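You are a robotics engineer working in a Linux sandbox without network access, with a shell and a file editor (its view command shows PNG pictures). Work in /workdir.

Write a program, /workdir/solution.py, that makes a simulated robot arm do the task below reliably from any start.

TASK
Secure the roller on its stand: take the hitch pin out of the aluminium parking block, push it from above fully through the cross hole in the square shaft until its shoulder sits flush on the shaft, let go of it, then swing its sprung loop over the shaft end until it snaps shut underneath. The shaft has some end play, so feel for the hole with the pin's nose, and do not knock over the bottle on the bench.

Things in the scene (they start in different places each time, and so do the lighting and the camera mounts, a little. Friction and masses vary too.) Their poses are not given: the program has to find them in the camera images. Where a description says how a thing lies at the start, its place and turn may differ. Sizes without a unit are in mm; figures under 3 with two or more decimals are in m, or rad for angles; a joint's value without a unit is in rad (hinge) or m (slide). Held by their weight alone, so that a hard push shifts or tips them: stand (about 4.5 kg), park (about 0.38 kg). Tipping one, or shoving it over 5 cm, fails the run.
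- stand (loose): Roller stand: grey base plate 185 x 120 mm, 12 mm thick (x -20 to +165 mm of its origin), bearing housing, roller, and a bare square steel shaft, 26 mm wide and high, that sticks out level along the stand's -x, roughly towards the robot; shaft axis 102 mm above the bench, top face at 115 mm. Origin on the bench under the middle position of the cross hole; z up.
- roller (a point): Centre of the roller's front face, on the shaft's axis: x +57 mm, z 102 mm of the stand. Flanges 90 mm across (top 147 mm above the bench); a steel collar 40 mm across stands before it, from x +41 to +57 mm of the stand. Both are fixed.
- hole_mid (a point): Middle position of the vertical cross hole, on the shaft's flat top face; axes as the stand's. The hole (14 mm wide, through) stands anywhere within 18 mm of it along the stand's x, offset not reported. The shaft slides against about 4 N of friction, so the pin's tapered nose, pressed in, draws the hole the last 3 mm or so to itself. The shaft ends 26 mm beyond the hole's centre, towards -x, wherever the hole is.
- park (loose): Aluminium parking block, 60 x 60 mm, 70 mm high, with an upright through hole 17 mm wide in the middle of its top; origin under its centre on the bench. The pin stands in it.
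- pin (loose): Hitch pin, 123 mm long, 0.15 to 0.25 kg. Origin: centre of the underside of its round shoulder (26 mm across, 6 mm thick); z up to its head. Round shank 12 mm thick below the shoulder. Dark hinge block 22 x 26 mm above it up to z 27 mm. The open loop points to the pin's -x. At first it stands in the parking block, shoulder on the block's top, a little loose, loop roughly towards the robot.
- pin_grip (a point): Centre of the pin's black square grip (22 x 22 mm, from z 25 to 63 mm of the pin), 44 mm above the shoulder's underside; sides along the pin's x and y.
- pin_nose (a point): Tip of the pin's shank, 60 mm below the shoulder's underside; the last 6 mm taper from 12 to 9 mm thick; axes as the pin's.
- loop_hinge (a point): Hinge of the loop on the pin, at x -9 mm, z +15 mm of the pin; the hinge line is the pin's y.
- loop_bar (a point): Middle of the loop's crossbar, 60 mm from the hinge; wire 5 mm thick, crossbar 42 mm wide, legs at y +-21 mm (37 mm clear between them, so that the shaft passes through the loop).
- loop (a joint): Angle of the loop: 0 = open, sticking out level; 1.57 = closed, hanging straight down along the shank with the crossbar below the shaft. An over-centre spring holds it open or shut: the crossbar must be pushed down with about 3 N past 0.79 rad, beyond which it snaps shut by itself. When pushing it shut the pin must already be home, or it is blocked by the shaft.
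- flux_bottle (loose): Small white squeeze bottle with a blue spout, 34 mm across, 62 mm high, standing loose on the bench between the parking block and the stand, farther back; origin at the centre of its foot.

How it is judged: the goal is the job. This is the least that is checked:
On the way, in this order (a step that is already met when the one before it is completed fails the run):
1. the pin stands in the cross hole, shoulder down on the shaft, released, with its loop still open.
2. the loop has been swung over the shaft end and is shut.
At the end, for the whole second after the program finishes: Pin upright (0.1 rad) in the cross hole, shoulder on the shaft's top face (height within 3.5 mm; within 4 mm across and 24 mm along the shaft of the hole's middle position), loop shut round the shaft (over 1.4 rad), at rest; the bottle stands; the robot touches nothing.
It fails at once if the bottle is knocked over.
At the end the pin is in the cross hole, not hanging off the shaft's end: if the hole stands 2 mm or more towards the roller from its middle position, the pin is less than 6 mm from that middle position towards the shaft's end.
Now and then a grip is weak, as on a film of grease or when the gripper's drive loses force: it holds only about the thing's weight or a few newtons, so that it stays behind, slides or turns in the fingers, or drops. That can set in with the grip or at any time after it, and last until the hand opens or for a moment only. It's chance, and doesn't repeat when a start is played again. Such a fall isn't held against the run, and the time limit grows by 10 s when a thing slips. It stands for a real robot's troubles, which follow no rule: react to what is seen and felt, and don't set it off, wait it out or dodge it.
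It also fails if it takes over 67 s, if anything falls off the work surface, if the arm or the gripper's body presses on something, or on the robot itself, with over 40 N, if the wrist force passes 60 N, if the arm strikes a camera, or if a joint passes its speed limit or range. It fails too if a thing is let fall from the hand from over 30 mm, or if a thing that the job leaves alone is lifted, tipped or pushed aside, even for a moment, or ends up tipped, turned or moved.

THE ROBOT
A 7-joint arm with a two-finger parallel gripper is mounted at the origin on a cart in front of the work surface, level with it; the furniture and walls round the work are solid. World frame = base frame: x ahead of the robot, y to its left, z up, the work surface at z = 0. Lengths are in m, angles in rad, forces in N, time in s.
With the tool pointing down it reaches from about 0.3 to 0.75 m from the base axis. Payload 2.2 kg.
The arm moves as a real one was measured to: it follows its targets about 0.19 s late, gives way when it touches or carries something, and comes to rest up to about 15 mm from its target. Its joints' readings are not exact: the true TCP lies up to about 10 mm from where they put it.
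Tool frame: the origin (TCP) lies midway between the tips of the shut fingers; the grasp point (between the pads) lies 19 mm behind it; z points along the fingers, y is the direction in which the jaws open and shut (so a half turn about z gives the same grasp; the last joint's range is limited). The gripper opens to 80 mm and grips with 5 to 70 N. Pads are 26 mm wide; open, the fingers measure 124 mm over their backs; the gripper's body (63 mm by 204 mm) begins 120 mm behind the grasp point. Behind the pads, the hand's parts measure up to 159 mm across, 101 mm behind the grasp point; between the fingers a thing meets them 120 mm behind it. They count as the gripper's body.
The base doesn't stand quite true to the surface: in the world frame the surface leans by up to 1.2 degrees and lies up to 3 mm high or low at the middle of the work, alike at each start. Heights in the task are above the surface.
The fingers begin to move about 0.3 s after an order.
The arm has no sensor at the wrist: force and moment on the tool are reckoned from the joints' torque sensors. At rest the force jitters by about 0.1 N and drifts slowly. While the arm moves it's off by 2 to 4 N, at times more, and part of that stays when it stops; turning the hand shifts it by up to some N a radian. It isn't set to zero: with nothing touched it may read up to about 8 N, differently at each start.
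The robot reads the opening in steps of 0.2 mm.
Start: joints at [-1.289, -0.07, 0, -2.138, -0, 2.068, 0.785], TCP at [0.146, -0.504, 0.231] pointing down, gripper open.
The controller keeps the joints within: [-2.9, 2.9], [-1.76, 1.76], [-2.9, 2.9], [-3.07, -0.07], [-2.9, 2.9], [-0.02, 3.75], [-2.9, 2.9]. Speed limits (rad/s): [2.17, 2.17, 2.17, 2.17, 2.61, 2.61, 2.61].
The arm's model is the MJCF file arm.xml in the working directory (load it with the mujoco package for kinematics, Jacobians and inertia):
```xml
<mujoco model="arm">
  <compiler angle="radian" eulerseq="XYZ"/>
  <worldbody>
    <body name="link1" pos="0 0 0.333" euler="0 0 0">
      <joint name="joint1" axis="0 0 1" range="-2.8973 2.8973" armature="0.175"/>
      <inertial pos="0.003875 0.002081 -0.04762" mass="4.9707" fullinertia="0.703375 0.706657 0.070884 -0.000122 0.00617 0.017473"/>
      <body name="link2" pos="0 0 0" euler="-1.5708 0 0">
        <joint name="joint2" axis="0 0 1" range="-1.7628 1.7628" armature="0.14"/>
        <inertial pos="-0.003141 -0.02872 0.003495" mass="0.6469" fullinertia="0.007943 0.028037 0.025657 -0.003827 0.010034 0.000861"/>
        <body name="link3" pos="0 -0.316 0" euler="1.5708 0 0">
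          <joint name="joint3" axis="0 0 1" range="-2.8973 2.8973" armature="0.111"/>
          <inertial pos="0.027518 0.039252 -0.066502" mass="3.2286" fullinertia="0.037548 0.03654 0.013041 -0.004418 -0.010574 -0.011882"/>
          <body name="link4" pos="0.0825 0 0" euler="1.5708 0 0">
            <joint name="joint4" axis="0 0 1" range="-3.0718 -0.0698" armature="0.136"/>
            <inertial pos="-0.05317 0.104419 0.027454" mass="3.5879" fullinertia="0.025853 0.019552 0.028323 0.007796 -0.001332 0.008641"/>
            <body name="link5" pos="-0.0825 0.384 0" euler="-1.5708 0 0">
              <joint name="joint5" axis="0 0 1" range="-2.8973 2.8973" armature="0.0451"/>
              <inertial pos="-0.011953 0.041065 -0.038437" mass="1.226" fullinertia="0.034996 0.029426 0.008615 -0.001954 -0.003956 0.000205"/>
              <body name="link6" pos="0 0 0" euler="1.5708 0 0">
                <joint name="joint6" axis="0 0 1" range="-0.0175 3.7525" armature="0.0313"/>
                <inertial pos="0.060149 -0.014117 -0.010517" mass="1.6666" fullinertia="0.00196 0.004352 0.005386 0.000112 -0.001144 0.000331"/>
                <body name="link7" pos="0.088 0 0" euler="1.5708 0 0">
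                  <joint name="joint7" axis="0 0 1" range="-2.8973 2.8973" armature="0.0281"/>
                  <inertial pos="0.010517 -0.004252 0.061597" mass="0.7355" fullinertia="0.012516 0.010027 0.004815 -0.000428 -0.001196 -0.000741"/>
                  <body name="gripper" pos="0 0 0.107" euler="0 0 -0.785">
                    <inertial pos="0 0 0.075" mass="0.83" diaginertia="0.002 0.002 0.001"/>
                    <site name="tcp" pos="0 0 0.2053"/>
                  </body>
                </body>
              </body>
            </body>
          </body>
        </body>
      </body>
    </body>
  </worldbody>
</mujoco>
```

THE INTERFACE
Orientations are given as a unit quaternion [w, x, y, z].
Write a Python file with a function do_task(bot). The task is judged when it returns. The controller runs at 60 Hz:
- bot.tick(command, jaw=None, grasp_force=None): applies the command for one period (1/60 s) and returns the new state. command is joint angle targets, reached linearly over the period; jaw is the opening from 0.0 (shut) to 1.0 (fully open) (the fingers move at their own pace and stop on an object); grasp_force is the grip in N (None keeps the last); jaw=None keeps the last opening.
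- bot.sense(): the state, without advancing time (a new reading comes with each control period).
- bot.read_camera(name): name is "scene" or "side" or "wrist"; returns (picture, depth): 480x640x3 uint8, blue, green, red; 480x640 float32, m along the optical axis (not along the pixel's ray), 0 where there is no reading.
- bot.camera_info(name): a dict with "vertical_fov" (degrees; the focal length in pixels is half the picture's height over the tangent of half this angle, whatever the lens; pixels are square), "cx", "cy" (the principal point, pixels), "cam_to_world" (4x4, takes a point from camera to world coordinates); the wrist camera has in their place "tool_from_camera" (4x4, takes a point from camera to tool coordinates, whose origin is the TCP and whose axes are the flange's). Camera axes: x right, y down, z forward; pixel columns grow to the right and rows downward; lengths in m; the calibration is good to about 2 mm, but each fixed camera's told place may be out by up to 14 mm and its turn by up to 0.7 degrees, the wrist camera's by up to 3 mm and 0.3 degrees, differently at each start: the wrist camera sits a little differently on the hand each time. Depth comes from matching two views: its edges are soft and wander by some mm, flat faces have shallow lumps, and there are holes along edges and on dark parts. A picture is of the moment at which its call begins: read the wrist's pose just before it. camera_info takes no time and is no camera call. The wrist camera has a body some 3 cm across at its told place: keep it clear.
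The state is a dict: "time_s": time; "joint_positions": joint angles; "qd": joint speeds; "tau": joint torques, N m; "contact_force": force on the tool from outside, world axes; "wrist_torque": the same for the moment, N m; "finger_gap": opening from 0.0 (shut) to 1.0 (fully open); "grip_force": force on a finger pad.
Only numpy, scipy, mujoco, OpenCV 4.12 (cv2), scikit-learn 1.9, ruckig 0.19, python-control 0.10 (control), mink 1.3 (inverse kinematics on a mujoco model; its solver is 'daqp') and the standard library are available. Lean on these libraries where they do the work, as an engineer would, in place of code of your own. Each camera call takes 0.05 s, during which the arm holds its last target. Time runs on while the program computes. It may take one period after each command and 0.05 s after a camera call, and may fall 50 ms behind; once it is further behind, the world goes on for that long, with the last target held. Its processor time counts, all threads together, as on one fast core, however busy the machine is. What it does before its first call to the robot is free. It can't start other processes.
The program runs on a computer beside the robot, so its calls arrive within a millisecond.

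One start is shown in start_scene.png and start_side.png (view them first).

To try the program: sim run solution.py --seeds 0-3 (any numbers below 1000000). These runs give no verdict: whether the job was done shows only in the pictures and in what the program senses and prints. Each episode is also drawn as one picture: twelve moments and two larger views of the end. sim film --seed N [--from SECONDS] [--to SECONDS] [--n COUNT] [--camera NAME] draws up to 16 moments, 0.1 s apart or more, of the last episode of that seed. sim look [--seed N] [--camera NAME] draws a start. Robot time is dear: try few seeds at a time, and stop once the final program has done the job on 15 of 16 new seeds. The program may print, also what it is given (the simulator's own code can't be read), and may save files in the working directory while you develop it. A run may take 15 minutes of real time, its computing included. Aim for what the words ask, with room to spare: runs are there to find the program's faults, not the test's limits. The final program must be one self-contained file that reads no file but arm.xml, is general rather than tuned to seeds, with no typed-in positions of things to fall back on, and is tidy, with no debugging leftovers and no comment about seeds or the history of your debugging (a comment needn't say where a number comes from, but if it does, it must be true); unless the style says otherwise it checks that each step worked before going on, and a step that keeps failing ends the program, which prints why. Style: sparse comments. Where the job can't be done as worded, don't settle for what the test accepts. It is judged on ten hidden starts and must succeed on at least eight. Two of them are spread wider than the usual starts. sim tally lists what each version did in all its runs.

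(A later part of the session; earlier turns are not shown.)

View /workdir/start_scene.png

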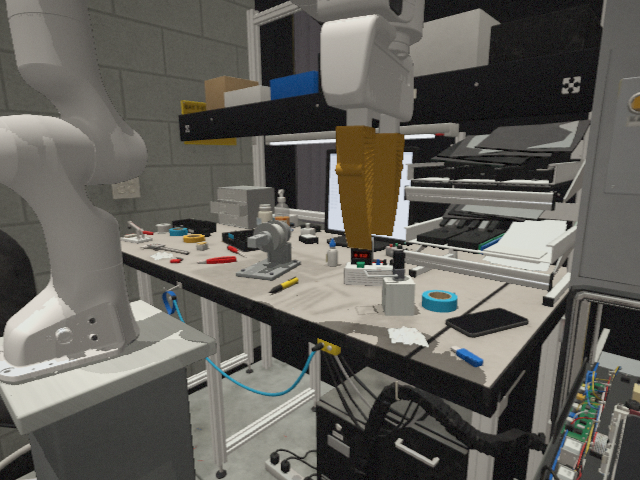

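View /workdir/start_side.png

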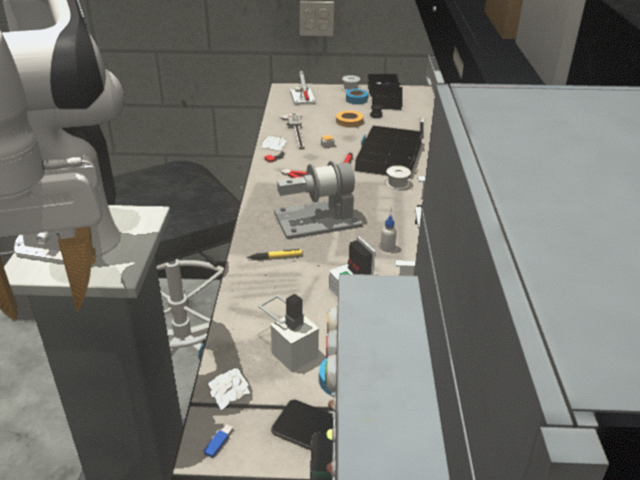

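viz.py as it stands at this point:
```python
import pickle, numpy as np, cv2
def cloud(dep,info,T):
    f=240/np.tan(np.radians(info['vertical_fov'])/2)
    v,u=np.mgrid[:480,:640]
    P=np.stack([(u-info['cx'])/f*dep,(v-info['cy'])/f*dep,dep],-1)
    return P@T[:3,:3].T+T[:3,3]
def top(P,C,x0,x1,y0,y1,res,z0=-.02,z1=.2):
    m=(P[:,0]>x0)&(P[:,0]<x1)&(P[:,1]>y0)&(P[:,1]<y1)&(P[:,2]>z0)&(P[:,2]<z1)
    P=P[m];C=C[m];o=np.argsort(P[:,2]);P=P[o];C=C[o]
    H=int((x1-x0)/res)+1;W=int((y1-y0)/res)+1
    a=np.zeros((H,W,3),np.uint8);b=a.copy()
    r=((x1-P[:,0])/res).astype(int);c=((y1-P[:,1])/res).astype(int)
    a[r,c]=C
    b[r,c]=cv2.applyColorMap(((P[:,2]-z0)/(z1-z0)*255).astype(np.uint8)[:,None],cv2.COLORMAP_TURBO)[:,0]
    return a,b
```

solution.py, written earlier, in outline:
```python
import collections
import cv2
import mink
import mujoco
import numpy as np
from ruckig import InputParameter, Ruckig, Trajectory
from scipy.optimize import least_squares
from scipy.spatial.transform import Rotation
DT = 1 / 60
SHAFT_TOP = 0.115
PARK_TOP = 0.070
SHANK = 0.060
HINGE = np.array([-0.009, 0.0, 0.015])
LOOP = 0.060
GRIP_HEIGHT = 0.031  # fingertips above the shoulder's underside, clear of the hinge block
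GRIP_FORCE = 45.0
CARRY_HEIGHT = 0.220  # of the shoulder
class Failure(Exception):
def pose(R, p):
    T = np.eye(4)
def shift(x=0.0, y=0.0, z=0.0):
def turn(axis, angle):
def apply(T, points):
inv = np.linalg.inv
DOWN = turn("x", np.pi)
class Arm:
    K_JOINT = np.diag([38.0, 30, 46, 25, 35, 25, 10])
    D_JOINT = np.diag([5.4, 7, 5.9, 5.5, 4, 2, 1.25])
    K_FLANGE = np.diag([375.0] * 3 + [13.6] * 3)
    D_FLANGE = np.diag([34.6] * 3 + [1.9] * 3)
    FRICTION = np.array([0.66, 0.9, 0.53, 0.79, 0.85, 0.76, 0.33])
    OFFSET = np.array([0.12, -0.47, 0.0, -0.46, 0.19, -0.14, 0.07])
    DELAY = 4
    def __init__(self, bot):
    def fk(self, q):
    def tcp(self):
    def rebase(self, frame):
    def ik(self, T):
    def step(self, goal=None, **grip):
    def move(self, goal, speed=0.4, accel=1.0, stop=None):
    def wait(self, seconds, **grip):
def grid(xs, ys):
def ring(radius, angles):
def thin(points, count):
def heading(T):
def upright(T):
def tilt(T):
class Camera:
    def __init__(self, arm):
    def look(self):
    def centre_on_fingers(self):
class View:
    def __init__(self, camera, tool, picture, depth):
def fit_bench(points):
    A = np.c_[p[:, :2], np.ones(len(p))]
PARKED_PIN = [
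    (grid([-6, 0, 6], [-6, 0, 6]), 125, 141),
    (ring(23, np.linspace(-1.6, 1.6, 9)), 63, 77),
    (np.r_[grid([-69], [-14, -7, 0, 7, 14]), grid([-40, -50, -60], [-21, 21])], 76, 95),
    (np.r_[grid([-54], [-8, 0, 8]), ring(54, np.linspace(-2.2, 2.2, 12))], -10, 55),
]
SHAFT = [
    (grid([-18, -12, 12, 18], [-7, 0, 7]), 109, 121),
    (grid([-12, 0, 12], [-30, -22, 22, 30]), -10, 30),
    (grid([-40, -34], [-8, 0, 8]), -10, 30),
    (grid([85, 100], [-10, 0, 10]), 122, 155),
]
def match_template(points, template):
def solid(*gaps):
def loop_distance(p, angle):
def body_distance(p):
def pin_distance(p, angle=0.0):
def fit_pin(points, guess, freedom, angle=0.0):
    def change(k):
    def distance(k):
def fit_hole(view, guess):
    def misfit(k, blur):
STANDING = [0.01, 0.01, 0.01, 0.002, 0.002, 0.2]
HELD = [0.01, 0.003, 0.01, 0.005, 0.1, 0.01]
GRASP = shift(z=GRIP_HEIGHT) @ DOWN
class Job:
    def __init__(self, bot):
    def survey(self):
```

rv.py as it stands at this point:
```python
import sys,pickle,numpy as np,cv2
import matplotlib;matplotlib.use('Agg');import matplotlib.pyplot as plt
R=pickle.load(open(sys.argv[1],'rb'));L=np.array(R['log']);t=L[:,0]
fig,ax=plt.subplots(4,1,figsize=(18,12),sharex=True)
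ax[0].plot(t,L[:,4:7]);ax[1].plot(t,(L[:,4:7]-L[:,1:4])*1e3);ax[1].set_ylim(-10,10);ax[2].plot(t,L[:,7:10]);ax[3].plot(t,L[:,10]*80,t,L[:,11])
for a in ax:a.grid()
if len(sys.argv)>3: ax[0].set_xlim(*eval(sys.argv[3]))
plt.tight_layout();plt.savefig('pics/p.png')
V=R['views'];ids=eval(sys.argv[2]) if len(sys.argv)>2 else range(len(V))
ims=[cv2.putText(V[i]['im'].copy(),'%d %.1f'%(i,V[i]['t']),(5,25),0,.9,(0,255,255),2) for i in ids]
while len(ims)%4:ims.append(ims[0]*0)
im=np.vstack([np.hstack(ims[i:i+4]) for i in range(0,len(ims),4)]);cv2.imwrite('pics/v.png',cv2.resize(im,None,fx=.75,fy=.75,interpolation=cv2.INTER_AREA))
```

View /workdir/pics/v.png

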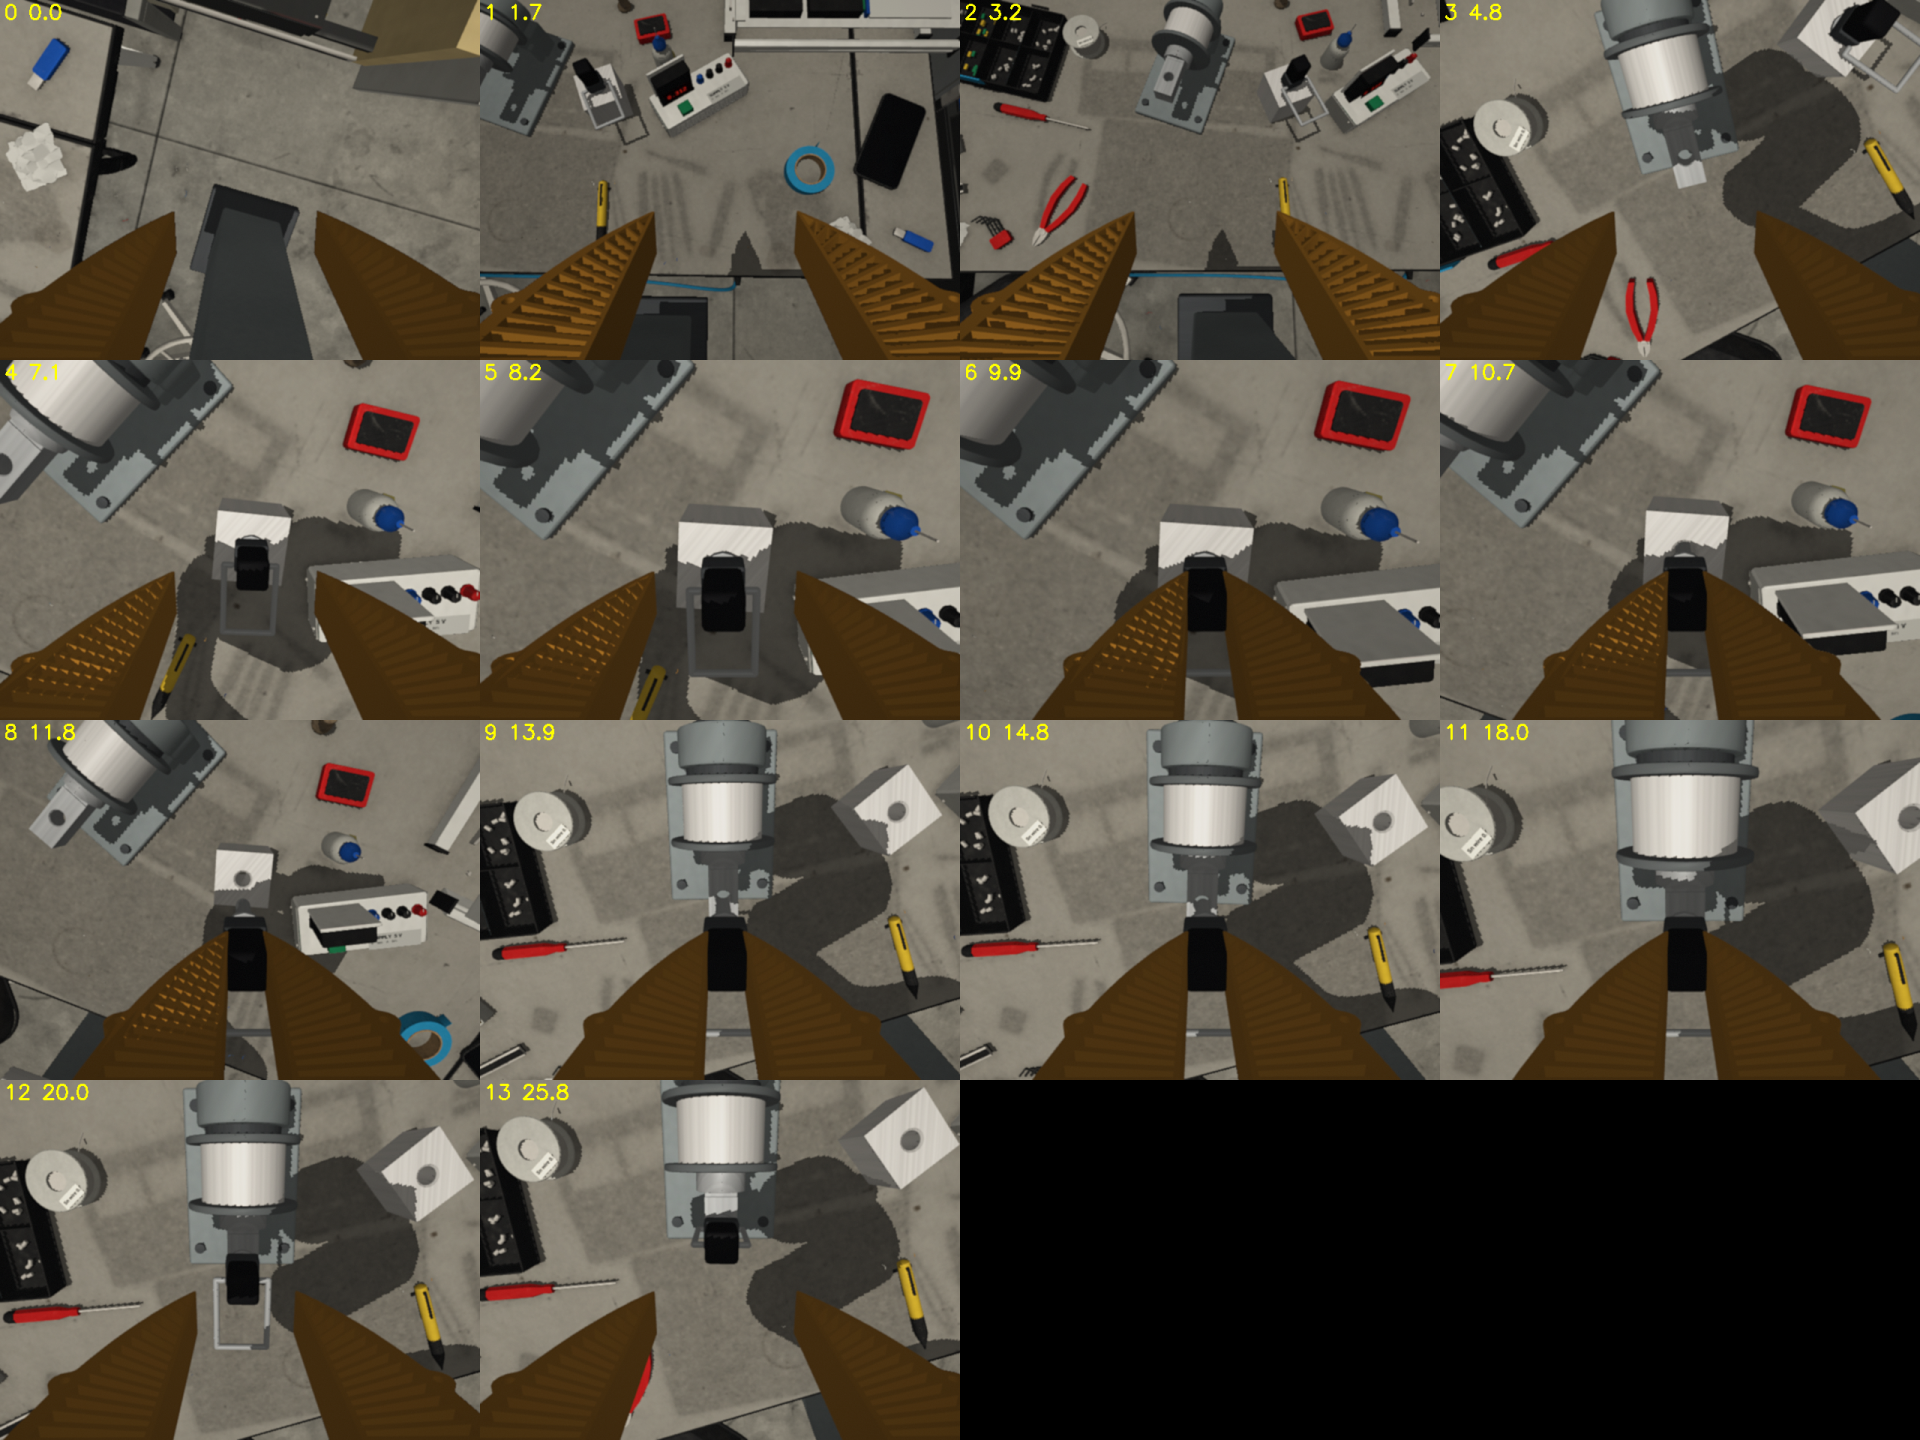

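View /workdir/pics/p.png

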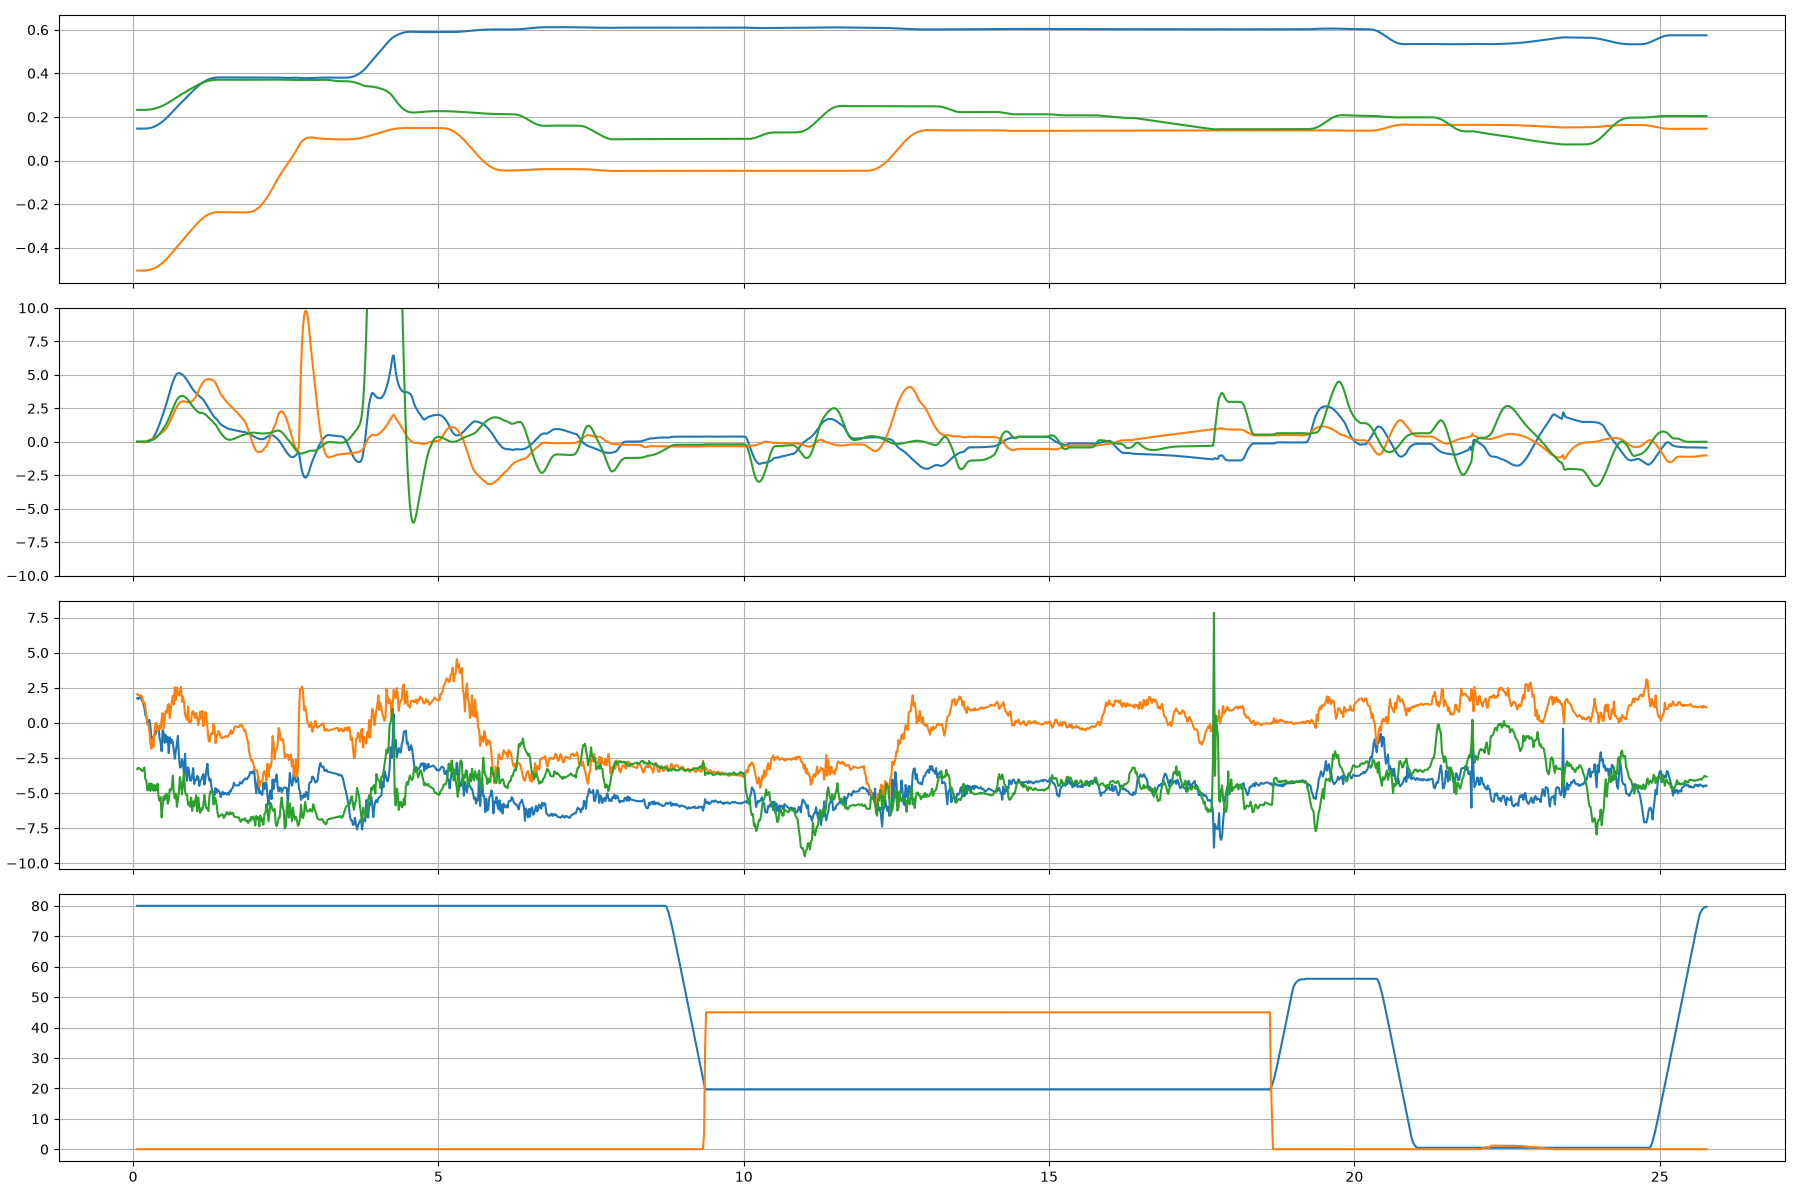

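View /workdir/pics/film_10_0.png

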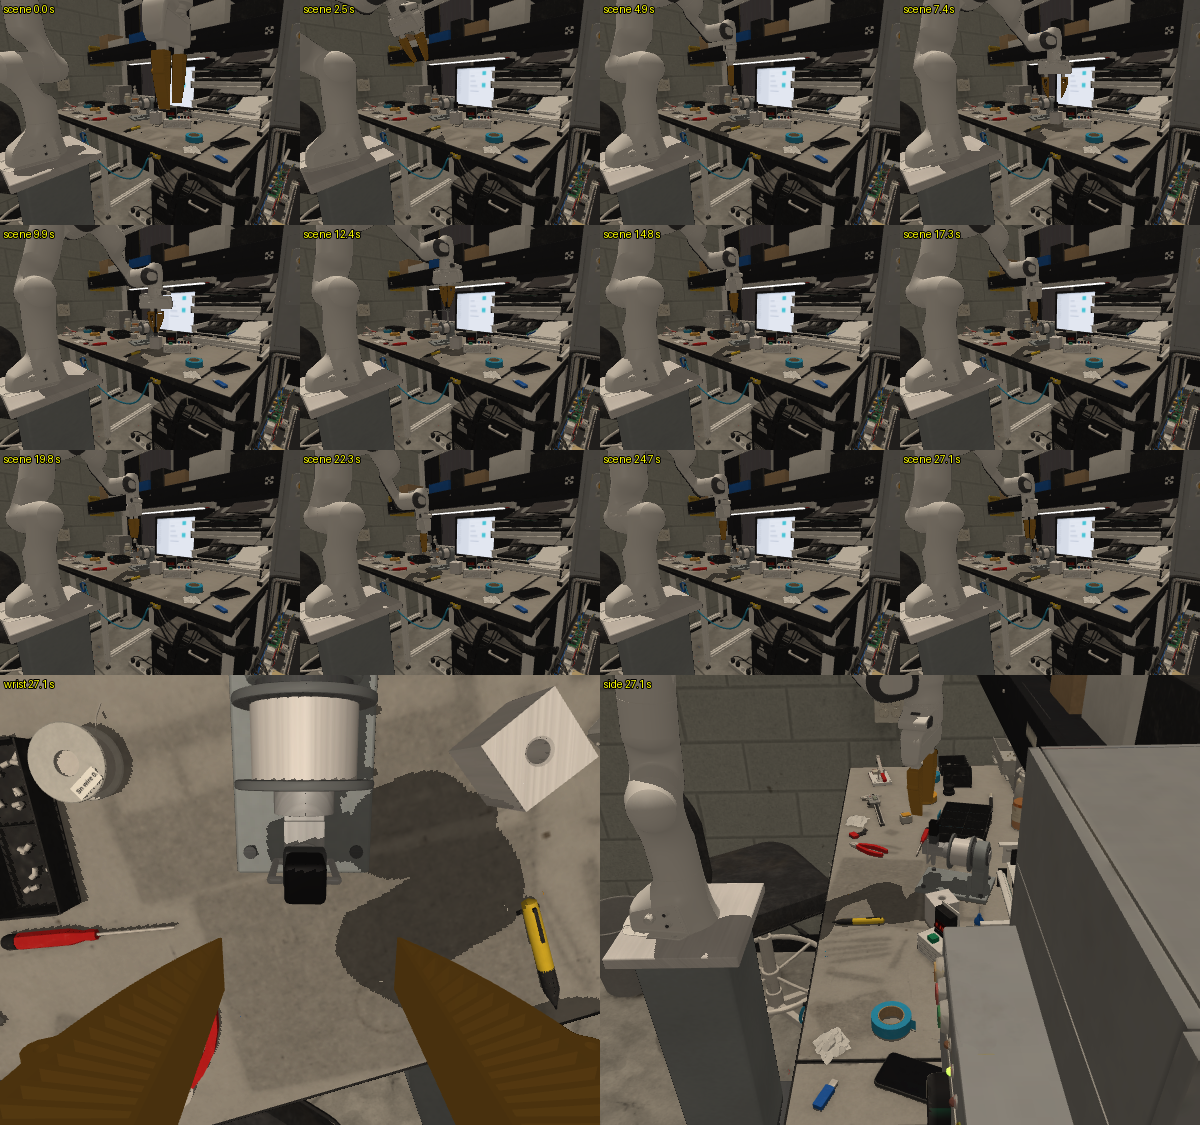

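```bash
cd /workdir; cat > ld.py <<'E'
import pickle,numpy as np,types
import solution as S
def load(f):
    R=pickle.load(open(f,'rb'));cam=S.Camera(types.SimpleNamespace(bot=types.SimpleNamespace(camera_info=lambda n:R['info'])))
    V=[]
    for v in R['views']:
        cam.mount=v['mount'];V.append(S.View(cam,v['tool'],v['im'],v['dep']))
    return R,V
E
python - <<'E'
from viz import *
from ld import *
import matplotlib;matplotlib.use('Agg');import matplotlib.pyplot as plt
R,V=load('d/r78035.pkl');L=np.array(R['log'])
print(L[190:290:8][:,[0,12,13,14,15,16,17,18]].round(2))
fig,ax=plt.subplots(2,3,figsize=(20,12));ax=ax.flat
d=pickle.load(open('d/cap1.pkl','rb'));P=np.vstack([cloud(d[n][0][1],d[n][1],d[n][1]['cam_to_world'])[d[n][0][1]>0] for n in('scene','side')])
for a,(y0,y1) in zip(ax,[(-.6,-.22),(-.22,.05),(.05,.4)]):
    p=P[(P[:,1]>y0)&(P[:,1]<y1)&(P[:,0]>.4)&(P[:,0]<.95)&(P[:,2]>-.02)];a.scatter(p[:,0],p[:,2],c=p[:,1],s=1);a.grid();a.set_xlim(.4,.95);a.set_ylim(0,.8)
H=S.shift(.6027,.1364,.113)@S.turn('z',-.345)
for i in (12,13):
    p=V[i].points;pin,s=S.fit_pin(p[p[:,2]>.117],H,S.STANDING,0 if i==12 else 1.57);S.show('',S.inv(H)@pin,s)
    p=S.apply(S.inv(pin),p);p=p[(abs(p[:,1])<.03)&(abs(p[:,0]+.02)<.07)&(p[:,2]>-.07)];ax[i-9].scatter(p[:,0],p[:,2],c=abs(p[:,1]),s=3);ax[i-9].axis('equal')
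    p=p[(abs(p[:,1])>.017)&(np.linalg.norm((p-S.HINGE)[:,::2],axis=1)>.015)]
    print([int((S.loop_distance(p,a)<.002).sum()) for a in np.arange(-.1,1.75,.1)])
ax[5].imshow(V[13].depth[120:280,250:400],vmin=.2,vmax=.36)
plt.tight_layout();plt.savefig('pics/p.png')
E
```

View /workdir/pics/p.png

```text
[[ 3.42  0.35 -0.95  0.01 -2.65 -0.18  2.12  1.2 ]
 [ 3.55  0.35 -0.93  0.01 -2.64 -0.18  2.12  1.21]
 [ 3.68  0.34 -0.85  0.01 -2.61 -0.17  2.14  1.25]
 [ 3.82  0.33 -0.7   0.   -2.53 -0.16  2.17  1.32]
 [ 3.95  0.31 -0.51  0.   -2.38 -0.13  2.17  1.42]
 [ 4.08  0.29 -0.31  0.   -2.21 -0.09  2.13  1.5 ]
 [ 4.22  0.27 -0.11  0.   -2.02 -0.05  2.07  1.58]
 [ 4.35  0.26  0.08  0.   -1.89 -0.02  2.02  1.62]
 [ 4.48  0.25  0.18  0.   -1.83 -0.01  2.01  1.64]
 [ 4.62  0.25  0.19  0.   -1.82 -0.01  2.    1.64]
 [ 4.75  0.25  0.19  0.   -1.82 -0.01  2.    1.64]
 [ 4.93  0.25  0.18  0.   -1.82 -0.01  2.    1.64]
 [ 5.07  0.25  0.18  0.   -1.82 -0.01  2.    1.63]]
 [-1.5  0.8 -0.5] [-0.  -0.3 -0.4] 0.94
[653, 741, 230, 100, 98, 80, 44, 35, 29, 23, 16, 13, 18, 29, 22, 19, 7, 3, 0]
 [-2.   0.4 -0.1] [ 0.1 -0.3 -0.4] 0.96
[0, 0, 0, 0, 0, 0, 0, 0, 0, 0, 0, 1, 4, 18, 20, 17, 108, 212, 132]
```

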